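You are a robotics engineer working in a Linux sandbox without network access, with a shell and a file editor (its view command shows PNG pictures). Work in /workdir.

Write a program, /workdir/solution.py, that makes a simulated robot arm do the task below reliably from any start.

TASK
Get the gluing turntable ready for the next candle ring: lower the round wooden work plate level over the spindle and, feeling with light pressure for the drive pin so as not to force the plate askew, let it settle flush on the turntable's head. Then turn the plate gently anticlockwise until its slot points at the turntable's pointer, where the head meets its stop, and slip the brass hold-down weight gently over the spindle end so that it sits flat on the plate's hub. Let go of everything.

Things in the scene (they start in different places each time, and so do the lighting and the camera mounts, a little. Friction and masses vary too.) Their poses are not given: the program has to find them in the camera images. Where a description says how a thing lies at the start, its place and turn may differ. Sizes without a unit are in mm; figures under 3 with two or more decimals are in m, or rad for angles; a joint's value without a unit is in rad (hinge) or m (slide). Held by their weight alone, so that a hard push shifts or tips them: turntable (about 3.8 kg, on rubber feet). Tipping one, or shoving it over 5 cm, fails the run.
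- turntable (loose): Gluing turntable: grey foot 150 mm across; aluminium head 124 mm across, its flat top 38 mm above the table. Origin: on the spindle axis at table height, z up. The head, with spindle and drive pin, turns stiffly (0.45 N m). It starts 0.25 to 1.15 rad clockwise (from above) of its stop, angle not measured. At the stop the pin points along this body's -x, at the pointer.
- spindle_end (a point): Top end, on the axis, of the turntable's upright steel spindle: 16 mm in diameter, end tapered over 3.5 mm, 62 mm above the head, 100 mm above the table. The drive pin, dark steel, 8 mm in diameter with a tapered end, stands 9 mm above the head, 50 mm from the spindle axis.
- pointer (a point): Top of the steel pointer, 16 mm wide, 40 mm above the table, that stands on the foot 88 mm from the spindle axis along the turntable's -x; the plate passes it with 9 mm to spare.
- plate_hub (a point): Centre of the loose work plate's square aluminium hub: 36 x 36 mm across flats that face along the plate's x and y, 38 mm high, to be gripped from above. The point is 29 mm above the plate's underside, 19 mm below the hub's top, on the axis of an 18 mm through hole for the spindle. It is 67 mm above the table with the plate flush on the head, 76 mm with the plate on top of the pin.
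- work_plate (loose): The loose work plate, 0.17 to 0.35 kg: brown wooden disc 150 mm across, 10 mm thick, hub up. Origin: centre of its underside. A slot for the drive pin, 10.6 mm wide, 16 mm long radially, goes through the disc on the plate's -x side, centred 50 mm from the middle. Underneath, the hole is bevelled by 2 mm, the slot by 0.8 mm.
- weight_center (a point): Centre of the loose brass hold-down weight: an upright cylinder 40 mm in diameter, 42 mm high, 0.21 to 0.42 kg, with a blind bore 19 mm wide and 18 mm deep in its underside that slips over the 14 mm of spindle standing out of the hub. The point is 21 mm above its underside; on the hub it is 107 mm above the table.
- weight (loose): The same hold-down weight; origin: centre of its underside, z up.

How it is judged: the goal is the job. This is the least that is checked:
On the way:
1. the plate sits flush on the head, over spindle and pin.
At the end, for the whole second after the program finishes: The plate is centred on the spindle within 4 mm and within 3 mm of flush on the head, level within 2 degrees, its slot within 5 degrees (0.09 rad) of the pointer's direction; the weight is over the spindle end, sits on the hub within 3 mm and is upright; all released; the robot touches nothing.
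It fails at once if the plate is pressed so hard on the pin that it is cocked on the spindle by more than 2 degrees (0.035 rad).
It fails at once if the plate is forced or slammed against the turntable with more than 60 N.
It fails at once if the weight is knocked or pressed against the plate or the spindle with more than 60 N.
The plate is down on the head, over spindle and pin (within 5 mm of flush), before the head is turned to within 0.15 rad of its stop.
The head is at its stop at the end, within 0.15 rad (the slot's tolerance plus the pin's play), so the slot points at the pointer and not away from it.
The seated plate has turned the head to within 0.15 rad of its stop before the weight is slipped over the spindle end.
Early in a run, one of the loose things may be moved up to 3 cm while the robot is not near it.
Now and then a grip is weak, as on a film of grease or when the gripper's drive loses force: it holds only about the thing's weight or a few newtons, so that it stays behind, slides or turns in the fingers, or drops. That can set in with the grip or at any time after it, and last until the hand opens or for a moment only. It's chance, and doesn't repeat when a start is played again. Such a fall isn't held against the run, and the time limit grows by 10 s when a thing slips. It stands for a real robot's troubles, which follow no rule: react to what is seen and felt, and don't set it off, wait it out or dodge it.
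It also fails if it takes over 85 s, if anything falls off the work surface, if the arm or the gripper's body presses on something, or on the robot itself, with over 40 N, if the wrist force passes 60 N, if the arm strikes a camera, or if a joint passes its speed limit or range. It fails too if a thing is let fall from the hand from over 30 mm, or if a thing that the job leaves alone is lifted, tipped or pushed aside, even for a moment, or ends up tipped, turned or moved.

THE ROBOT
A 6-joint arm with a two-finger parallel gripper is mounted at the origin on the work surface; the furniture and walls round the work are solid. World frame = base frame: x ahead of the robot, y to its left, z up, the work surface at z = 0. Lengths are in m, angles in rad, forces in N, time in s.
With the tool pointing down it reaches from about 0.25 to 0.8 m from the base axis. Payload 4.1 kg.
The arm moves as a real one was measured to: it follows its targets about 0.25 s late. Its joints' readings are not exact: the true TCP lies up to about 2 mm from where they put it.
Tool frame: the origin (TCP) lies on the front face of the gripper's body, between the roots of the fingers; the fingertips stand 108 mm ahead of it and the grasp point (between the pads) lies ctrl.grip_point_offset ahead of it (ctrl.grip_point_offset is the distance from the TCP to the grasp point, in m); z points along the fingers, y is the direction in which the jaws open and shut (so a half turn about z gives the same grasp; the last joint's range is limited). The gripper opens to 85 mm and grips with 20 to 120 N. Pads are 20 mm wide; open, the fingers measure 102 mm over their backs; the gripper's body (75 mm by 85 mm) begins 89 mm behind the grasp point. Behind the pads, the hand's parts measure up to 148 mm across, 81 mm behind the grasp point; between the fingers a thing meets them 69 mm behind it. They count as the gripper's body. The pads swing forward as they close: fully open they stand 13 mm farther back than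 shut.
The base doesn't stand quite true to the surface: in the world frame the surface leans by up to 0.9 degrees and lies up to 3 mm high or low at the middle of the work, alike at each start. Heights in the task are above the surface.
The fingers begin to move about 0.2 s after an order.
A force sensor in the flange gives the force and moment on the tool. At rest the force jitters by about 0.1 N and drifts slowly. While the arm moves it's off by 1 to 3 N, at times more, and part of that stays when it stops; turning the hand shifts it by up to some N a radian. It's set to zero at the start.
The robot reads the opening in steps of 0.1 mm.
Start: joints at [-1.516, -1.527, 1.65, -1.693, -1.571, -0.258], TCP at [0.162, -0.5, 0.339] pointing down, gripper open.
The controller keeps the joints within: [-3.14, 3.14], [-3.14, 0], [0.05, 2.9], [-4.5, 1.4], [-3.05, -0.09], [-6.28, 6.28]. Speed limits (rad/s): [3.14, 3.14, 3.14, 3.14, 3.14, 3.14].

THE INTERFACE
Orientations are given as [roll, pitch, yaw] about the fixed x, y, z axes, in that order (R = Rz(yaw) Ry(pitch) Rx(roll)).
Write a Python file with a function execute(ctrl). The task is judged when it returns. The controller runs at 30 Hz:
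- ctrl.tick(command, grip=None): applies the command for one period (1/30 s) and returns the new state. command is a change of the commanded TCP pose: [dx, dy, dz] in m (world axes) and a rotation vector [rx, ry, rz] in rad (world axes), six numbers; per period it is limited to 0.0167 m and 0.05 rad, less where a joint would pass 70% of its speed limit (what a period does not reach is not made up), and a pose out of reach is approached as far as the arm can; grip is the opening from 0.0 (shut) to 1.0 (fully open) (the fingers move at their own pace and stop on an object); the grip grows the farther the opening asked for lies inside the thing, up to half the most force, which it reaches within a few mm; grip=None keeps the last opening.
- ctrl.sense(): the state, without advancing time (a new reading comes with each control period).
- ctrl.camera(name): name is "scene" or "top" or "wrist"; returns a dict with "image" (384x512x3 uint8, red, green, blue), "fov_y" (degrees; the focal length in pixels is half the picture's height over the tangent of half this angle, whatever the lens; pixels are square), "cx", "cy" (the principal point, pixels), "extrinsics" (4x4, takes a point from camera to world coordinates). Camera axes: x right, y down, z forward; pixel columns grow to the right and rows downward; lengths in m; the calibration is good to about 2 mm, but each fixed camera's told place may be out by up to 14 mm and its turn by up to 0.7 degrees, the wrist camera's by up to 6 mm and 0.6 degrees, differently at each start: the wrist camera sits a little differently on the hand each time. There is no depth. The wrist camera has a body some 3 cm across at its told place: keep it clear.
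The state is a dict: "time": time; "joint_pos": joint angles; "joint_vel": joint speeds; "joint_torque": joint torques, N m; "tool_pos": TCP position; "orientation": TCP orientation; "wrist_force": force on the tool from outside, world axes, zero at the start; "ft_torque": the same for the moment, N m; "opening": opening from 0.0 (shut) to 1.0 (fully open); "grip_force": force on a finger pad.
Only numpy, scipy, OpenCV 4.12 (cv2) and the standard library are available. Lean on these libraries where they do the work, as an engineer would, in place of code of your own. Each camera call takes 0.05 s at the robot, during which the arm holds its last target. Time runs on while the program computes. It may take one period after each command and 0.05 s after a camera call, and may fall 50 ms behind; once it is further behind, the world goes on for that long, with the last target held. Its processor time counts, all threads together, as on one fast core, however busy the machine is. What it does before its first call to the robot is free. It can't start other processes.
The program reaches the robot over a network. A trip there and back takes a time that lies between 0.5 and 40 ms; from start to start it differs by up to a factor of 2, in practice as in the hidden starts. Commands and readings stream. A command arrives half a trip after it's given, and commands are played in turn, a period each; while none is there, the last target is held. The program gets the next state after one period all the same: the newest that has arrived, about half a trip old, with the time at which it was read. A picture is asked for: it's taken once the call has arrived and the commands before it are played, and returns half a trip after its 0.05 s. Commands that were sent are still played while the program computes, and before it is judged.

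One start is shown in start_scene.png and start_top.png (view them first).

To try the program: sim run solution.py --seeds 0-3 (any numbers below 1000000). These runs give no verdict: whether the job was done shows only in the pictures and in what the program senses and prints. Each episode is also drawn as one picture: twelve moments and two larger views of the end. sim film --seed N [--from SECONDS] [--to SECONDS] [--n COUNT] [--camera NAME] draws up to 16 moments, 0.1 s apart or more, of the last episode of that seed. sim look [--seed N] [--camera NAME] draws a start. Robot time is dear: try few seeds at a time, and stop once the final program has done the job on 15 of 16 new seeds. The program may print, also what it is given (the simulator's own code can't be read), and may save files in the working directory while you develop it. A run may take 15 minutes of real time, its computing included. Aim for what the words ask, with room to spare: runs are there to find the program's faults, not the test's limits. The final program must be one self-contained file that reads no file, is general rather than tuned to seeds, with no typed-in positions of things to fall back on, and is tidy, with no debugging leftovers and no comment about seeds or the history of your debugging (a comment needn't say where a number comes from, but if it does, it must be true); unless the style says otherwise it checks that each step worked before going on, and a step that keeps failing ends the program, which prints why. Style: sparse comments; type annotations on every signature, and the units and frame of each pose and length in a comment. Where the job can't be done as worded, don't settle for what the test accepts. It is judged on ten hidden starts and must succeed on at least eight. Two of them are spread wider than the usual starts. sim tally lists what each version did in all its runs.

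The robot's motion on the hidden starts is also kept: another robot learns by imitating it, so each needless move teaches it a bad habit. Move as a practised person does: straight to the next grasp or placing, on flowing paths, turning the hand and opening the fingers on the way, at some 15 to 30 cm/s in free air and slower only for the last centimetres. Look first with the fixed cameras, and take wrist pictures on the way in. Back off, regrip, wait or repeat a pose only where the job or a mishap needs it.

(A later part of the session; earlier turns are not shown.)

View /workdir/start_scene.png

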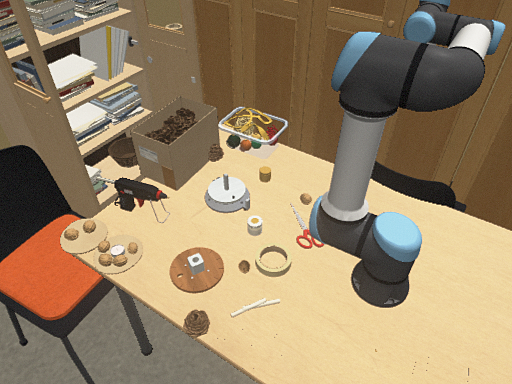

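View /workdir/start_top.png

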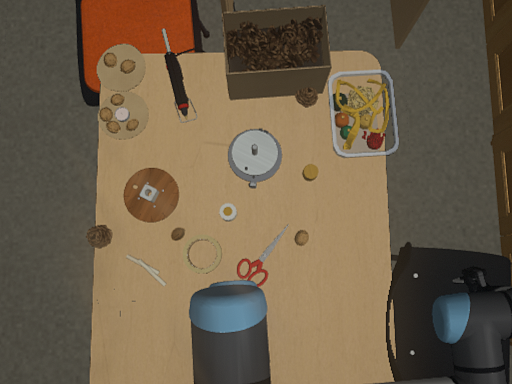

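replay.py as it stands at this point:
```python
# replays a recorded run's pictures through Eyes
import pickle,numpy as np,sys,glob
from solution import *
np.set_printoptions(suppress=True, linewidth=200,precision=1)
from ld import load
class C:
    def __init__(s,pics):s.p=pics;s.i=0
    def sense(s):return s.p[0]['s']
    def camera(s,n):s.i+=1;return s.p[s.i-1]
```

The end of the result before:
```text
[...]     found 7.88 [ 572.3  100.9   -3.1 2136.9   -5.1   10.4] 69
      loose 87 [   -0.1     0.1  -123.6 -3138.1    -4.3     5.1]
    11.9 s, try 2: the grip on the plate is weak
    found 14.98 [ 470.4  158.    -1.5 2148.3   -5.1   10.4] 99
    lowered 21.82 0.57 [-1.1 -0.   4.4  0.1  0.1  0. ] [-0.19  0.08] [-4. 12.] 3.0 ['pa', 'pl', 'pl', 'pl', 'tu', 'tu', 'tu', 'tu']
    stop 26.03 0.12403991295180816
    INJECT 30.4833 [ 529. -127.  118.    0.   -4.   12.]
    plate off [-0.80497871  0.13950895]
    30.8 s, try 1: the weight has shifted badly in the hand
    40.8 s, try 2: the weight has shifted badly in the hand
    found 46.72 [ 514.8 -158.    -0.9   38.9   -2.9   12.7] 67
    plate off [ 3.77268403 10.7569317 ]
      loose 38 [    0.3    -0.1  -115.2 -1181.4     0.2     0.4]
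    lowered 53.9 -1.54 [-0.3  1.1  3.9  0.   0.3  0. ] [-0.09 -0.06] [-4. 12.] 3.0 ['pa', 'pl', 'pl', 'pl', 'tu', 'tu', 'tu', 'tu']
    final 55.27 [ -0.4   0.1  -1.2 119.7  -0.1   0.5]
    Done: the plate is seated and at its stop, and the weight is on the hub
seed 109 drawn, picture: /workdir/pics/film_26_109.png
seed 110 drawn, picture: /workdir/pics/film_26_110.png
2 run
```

```bash
cd /workdir; python3 - <<'E'
from replay import *
for k,fn,f in ((21,'m.png',lambda t:7<t<10 or t>24),(20,'m2.png',lambda t:6.3<t<12 or t>29)):
    log,pics=load(k)
    im=[cv2.putText(p['image'][...,::-1].copy(),'%.1f'%p['s']['time'],(5,30),0,1,(0,0,255),2) for p in pics if f(p['s']['time'])];im+=[im[0]*0]*(-len(im)%6)
    cv2.imwrite(fn,cv2.resize(np.vstack([np.hstack(im[i:i+6]) for i in range(0,len(im),6)]),None,fx=.62,fy=.62,interpolation=cv2.INTER_AREA))
E
```

View /workdir/m.png

View /workdir/m2.png

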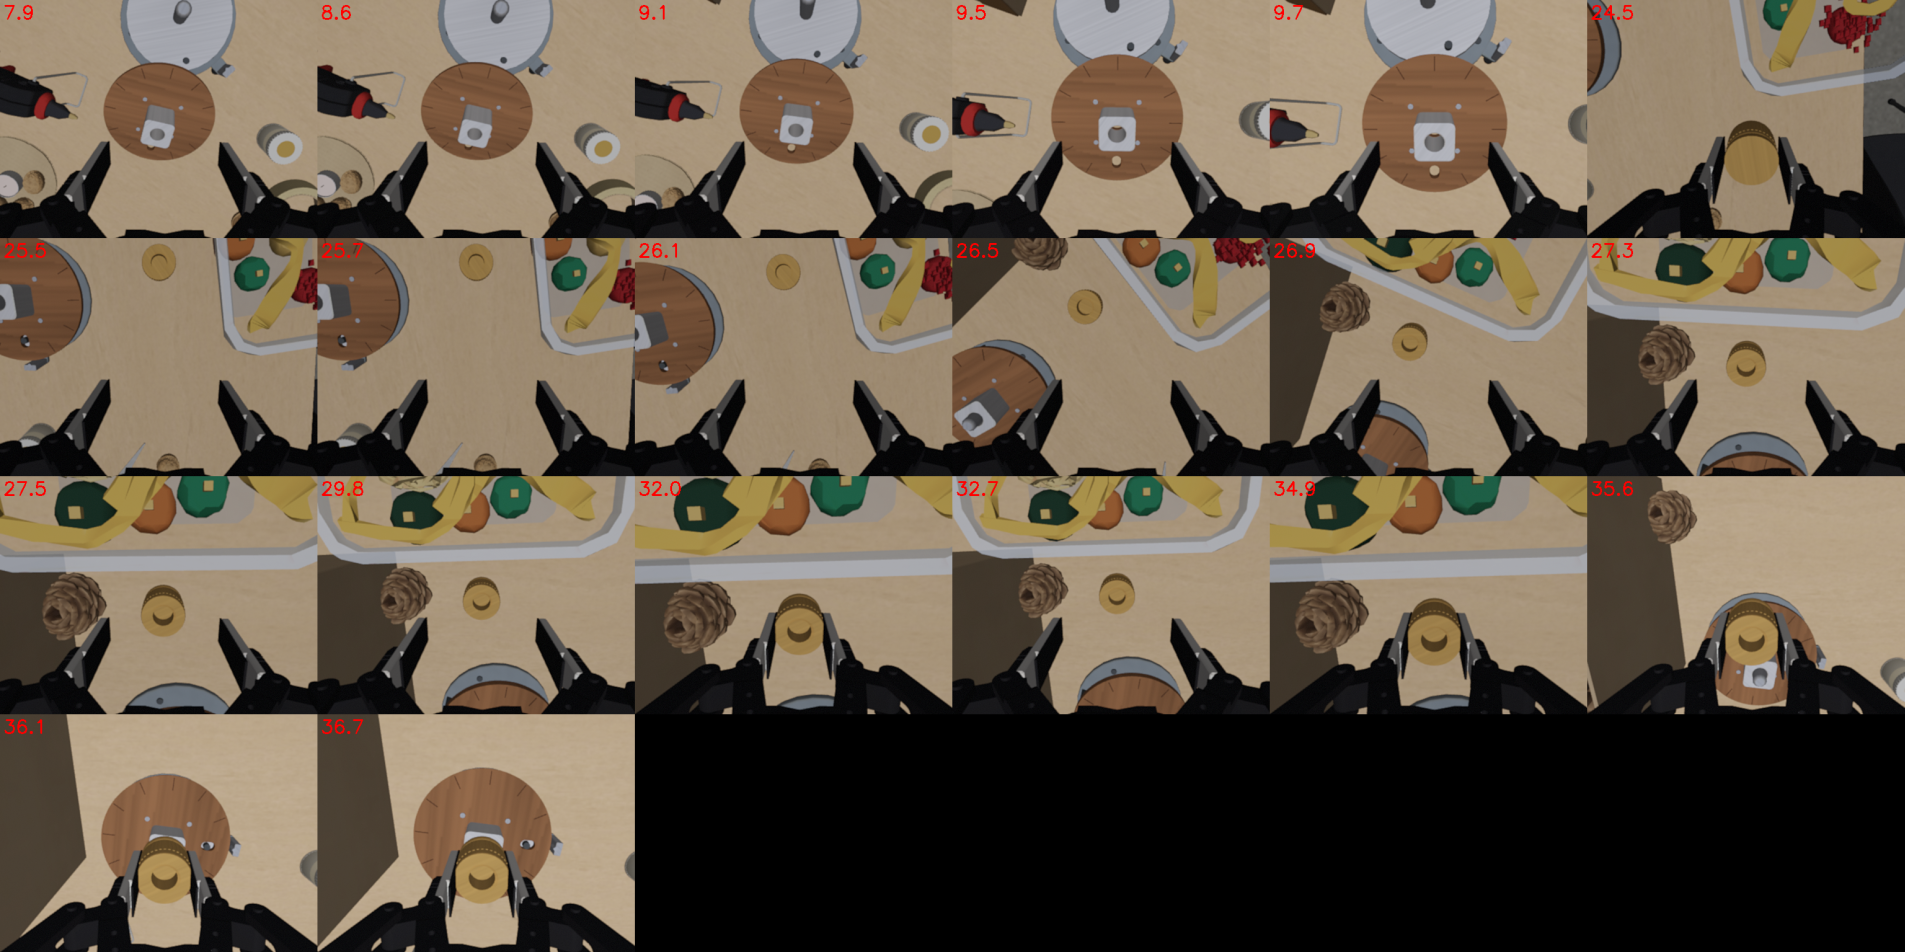

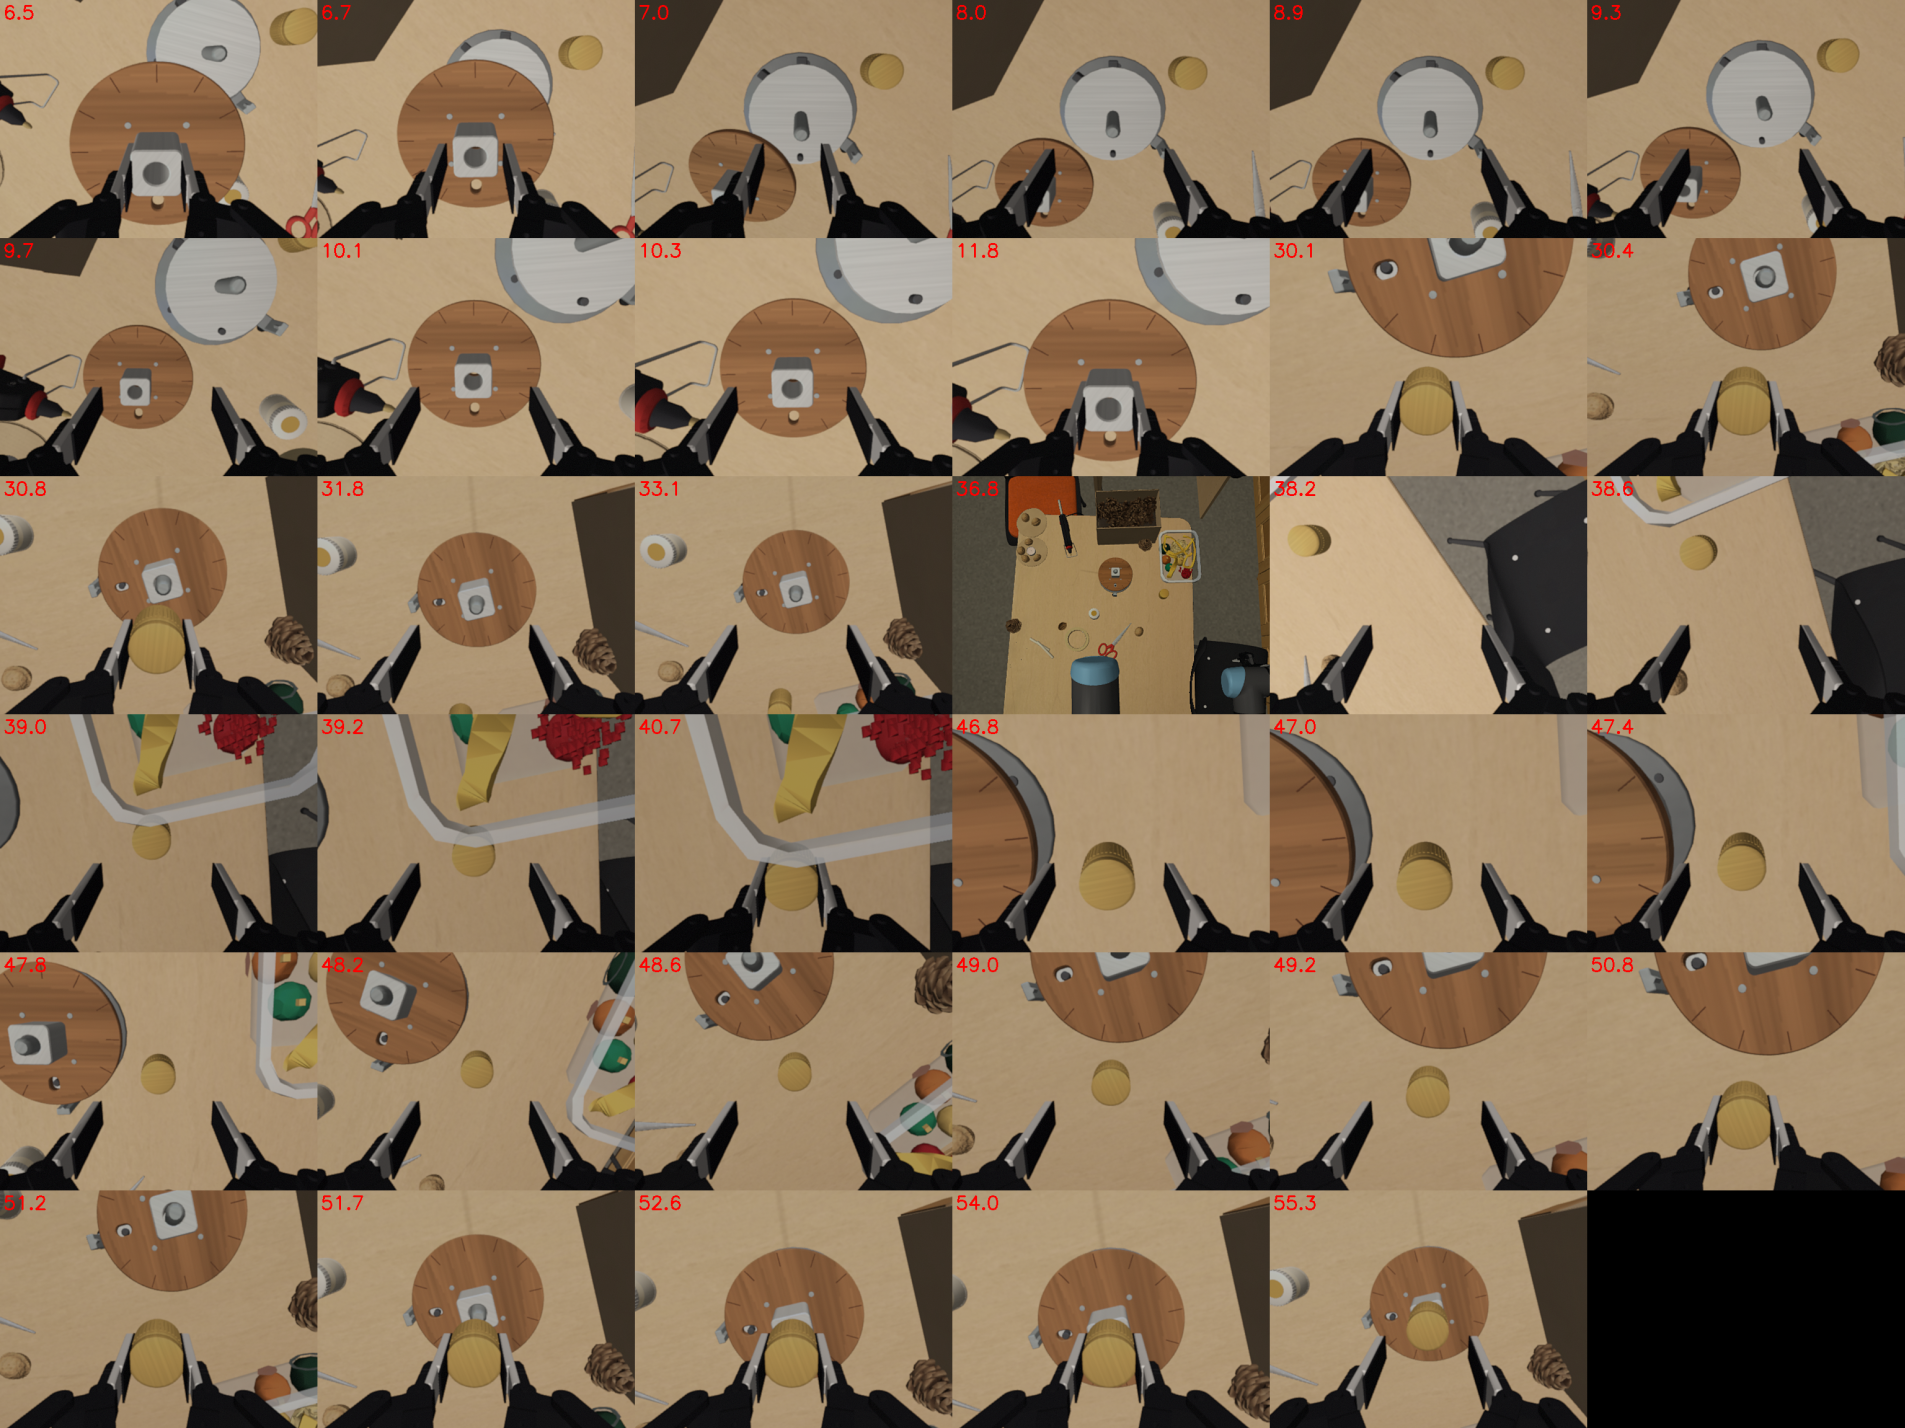

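```bash
cd /workdir; cat > t14.py <<'E'
from replay import *
np.set_printoptions(precision=0)
class C2(C):
    def sense(s):return s.p[max(s.i-1,0)]['s']
import io,contextlib
A=[]
for k in [0,1,2,3,4,6,7,8]+sorted(f[7:-4] if 0 else f[5:-4] for f in glob.glob('runs/01[1-6]*')):
  log,pics=load(k);c=C2(pics);e=Eyes(Arm(c));T,P=TURNTABLE,PLATE;e.survey((T,P,WEIGHT));o=[];g=None
  while c.i<len(pics):
    p=pics[c.i];e.arm.state=log[p['i']-2];s=e.snap();h=e.hand(s);d=apart(h[:3,3],e.poses[T]);held=p['s']['grip_force']>5
    if held:
        e.untouched.discard(P)
        if g is None:g=np.round(wrap(e.poses[P][3]-pose_of(e.arm.hand(next(l for l in log if l['grip_force']>30)))[3])/(np.pi/2))*np.pi/2
        if d<.02:break
        s.hide(pose_of(h@matrix(np.array([0,0,-.12,0,0,0]))),.077,.01)
    for t in (T,) if held else (T,P):
        if apart(h[:3,3],e.poses[t])<(.17 if held else .125) and e.locate(s,t):
            if held or t is P:e.calibrate()
            if t is T:o.append([s.bearing(e.poses[T],.088,z,w,lambda l:l[...,2]-l[...,0]) for z,w in((.039,.007),(.03,.008),(.022,.009))])
  l=next(l for l in log if l['ft_torque'][2]<-.75);stop=l['orientation'][2]+g
  o=np.array(o);r=np.where(o[...,1]>.2,wrap(stop-o[...,0])*1e3,np.nan);A.append(r);print(k,r.T.tolist().__repr__()[:0],*r.T)
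A=np.vstack(A);A[abs(A)>300]=np.nan;print(np.nanmean(A,0),np.nanstd(A,0),np.isfinite(A).sum(0))
log,_=load(21)
np.set_printoptions(precision=1)
for l in log:
    if 28.3<l['time']<29 or 31.4<l['time']<32.15:print('%.2f z %.1f gap %.1f gf %.1f'%(l['time'],l['tool_pos'][2]*1e3,l['opening']*85,l['grip_force']),l['wrist_force'])
E
python3 t14.py
```

```text
0  [19. 64. nan 73.] [46. 64. nan 71.] [70. 65. nan 69.]
1  [nan 39. nan nan] [31. 50. nan nan] [69. 59. nan nan]
2  [ nan  65. 100.  nan] [nan 70. 89. nan] [nan 68. nan nan]
3  [nan 38. nan 79. nan] [21. 54. nan 74. nan] [63. 69. nan 74. nan]
4  [-26.  33. 116.  nan  nan] [ 18.  46. 105.  nan  nan] [62. 58. 93. nan nan]
6  [52. 60. nan nan] [60. 72. nan nan] [71. 76. nan nan]
7  [-14.  58.  79.  nan] [28. 67. 72. nan] [65. 70. 74. nan]
8  [74. 91. nan nan] [86. 84. nan nan] [92. 87. nan nan]
011_639  [nan 65. 61. 83. nan] [nan 70. 50. 56. nan] [nan nan nan nan nan]
012_642  [nan 37. nan nan] [nan 48. nan nan] [nan 57. nan nan]
013_640  [nan 30. nan 74.] [21. 45. nan 74.] [63. 60. nan 72.]
014_641  [10. 60. nan 71.] [43. 62. nan 72.] [72. 64. nan nan]
015_672  [56. 79. nan nan] [65. 66. nan nan] [64. 65. nan nan]
016_675  [56. 64. 88. 77.] [72. 58. 75. 74.] [71. 59. 73. 75.]
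[58. 60. 69.] [30. 20.  9.] [33 36 31]
28.32 z 112.0 gap 45.7 gf 0.0 [0.4 0.8 0.5]
28.36 z 111.9 gap 43.7 gf 0.0 [0.2 0.8 0.6]
28.39 z 111.8 gap 42.0 gf 0.0 [0.2 0.7 0.2]
28.43 z 111.8 gap 40.2 gf 0.7 [0.4 0.9 0.6]
28.46 z 111.8 gap 38.5 gf 17.2 [-4.   3.  13.3]
28.49 z 112.1 gap 37.2 gf 44.8 [-3.5  2.2 10.7]
28.52 z 112.3 gap 36.4 gf 60.0 [-0.7  0.4  4.8]
28.56 z 112.3 gap 36.4 gf 60.4 [-1.5  1.1  8.5]
28.59 z 112.3 gap 36.4 gf 60.4 [-1.5  0.8  7.3]
28.62 z 112.3 gap 36.4 gf 60.1 [0.3 0.3 4. ]
28.66 z 112.5 gap 36.4 gf 59.5 [ 0.9 -0.4 -1.2]
28.69 z 112.6 gap 36.4 gf 59.4 [-0.6  0.2 -3.9]
28.73 z 113.2 gap 38.7 gf 14.0 [-0.2 -0.1 -1.9]
28.76 z 114.6 gap 38.8 gf 11.7 [ 0.2 -0.  -1.4]
28.79 z 116.5 gap 39.0 gf 7.7 [-0.1  0.4 -0.3]
28.82 z 118.9 gap 39.0 gf 7.0 [-0.1  0.2 -0.8]
28.86 z 121.4 gap 39.0 gf 6.1 [-0.9 -0.2 -0.3]
28.89 z 124.0 gap 39.0 gf 5.2 [-1.6  0.1  0.2]
28.93 z 126.5 gap 39.0 gf 4.6 [-0.9 -0.5 -0. ]
28.96 z 129.0 gap 39.0 gf 5.1 [-0.9 -1.1 -0.9]
28.99 z 131.7 gap 38.8 gf 7.0 [-1.3 -0.1 -1.4]
31.43 z 113.4 gap 40.2 gf 0.4 [0.  0.4 0.5]
31.46 z 113.5 gap 38.5 gf 16.5 [-3.1  2.4 12.8]
31.49 z 113.7 gap 37.2 gf 43.5 [-3.7  2.2 11. ]
31.52 z 113.9 gap 36.4 gf 60.1 [-0.3  0.3  4.9]
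31.56 z 113.9 gap 36.4 gf 60.5 [-1.6  0.8  9.1]
31.59 z 114.0 gap 36.4 gf 60.5 [-1.   0.8  8. ]
31.62 z 114.0 gap 36.4 gf 60.3 [ 0.2 -0.   4.5]
31.66 z 114.1 gap 36.3 gf 60.1 [ 0.9 -0.5 -0.7]
31.69 z 114.3 gap 36.3 gf 60.4 [ 0.  -0.3 -4. ]
31.73 z 114.9 gap 36.3 gf 60.4 [-0.2  0.1 -4.8]
31.76 z 116.1 gap 36.3 gf 60.4 [-0.3 -0.3 -4.1]
31.79 z 117.9 gap 36.3 gf 60.1 [ 0.   0.4 -4.1]
31.82 z 120.3 gap 36.3 gf 59.1 [-0.   0.1 -4.5]
31.86 z 123.4 gap 36.3 gf 57.5 [-0.6 -0.8 -4.2]
31.89 z 127.1 gap 36.3 gf 55.1 [-1.4 -0.5 -3.7]
31.93 z 131.5 gap 36.3 gf 51.6 [ 0.1 -0.4 -4. ]
31.96 z 136.7 gap 36.3 gf 46.7 [-1.   0.3 -3.6]
32.06 z 156.2 gap 31.5 gf 0.0 [-0.7  0.9  0.2]
32.09 z 163.7 gap 30.2 gf 0.0 [ 0.2 -0.9  0.8]
32.12 z 170.7 gap 30.0 gf 0.0 [-0.  -0.1 -0.1]
```

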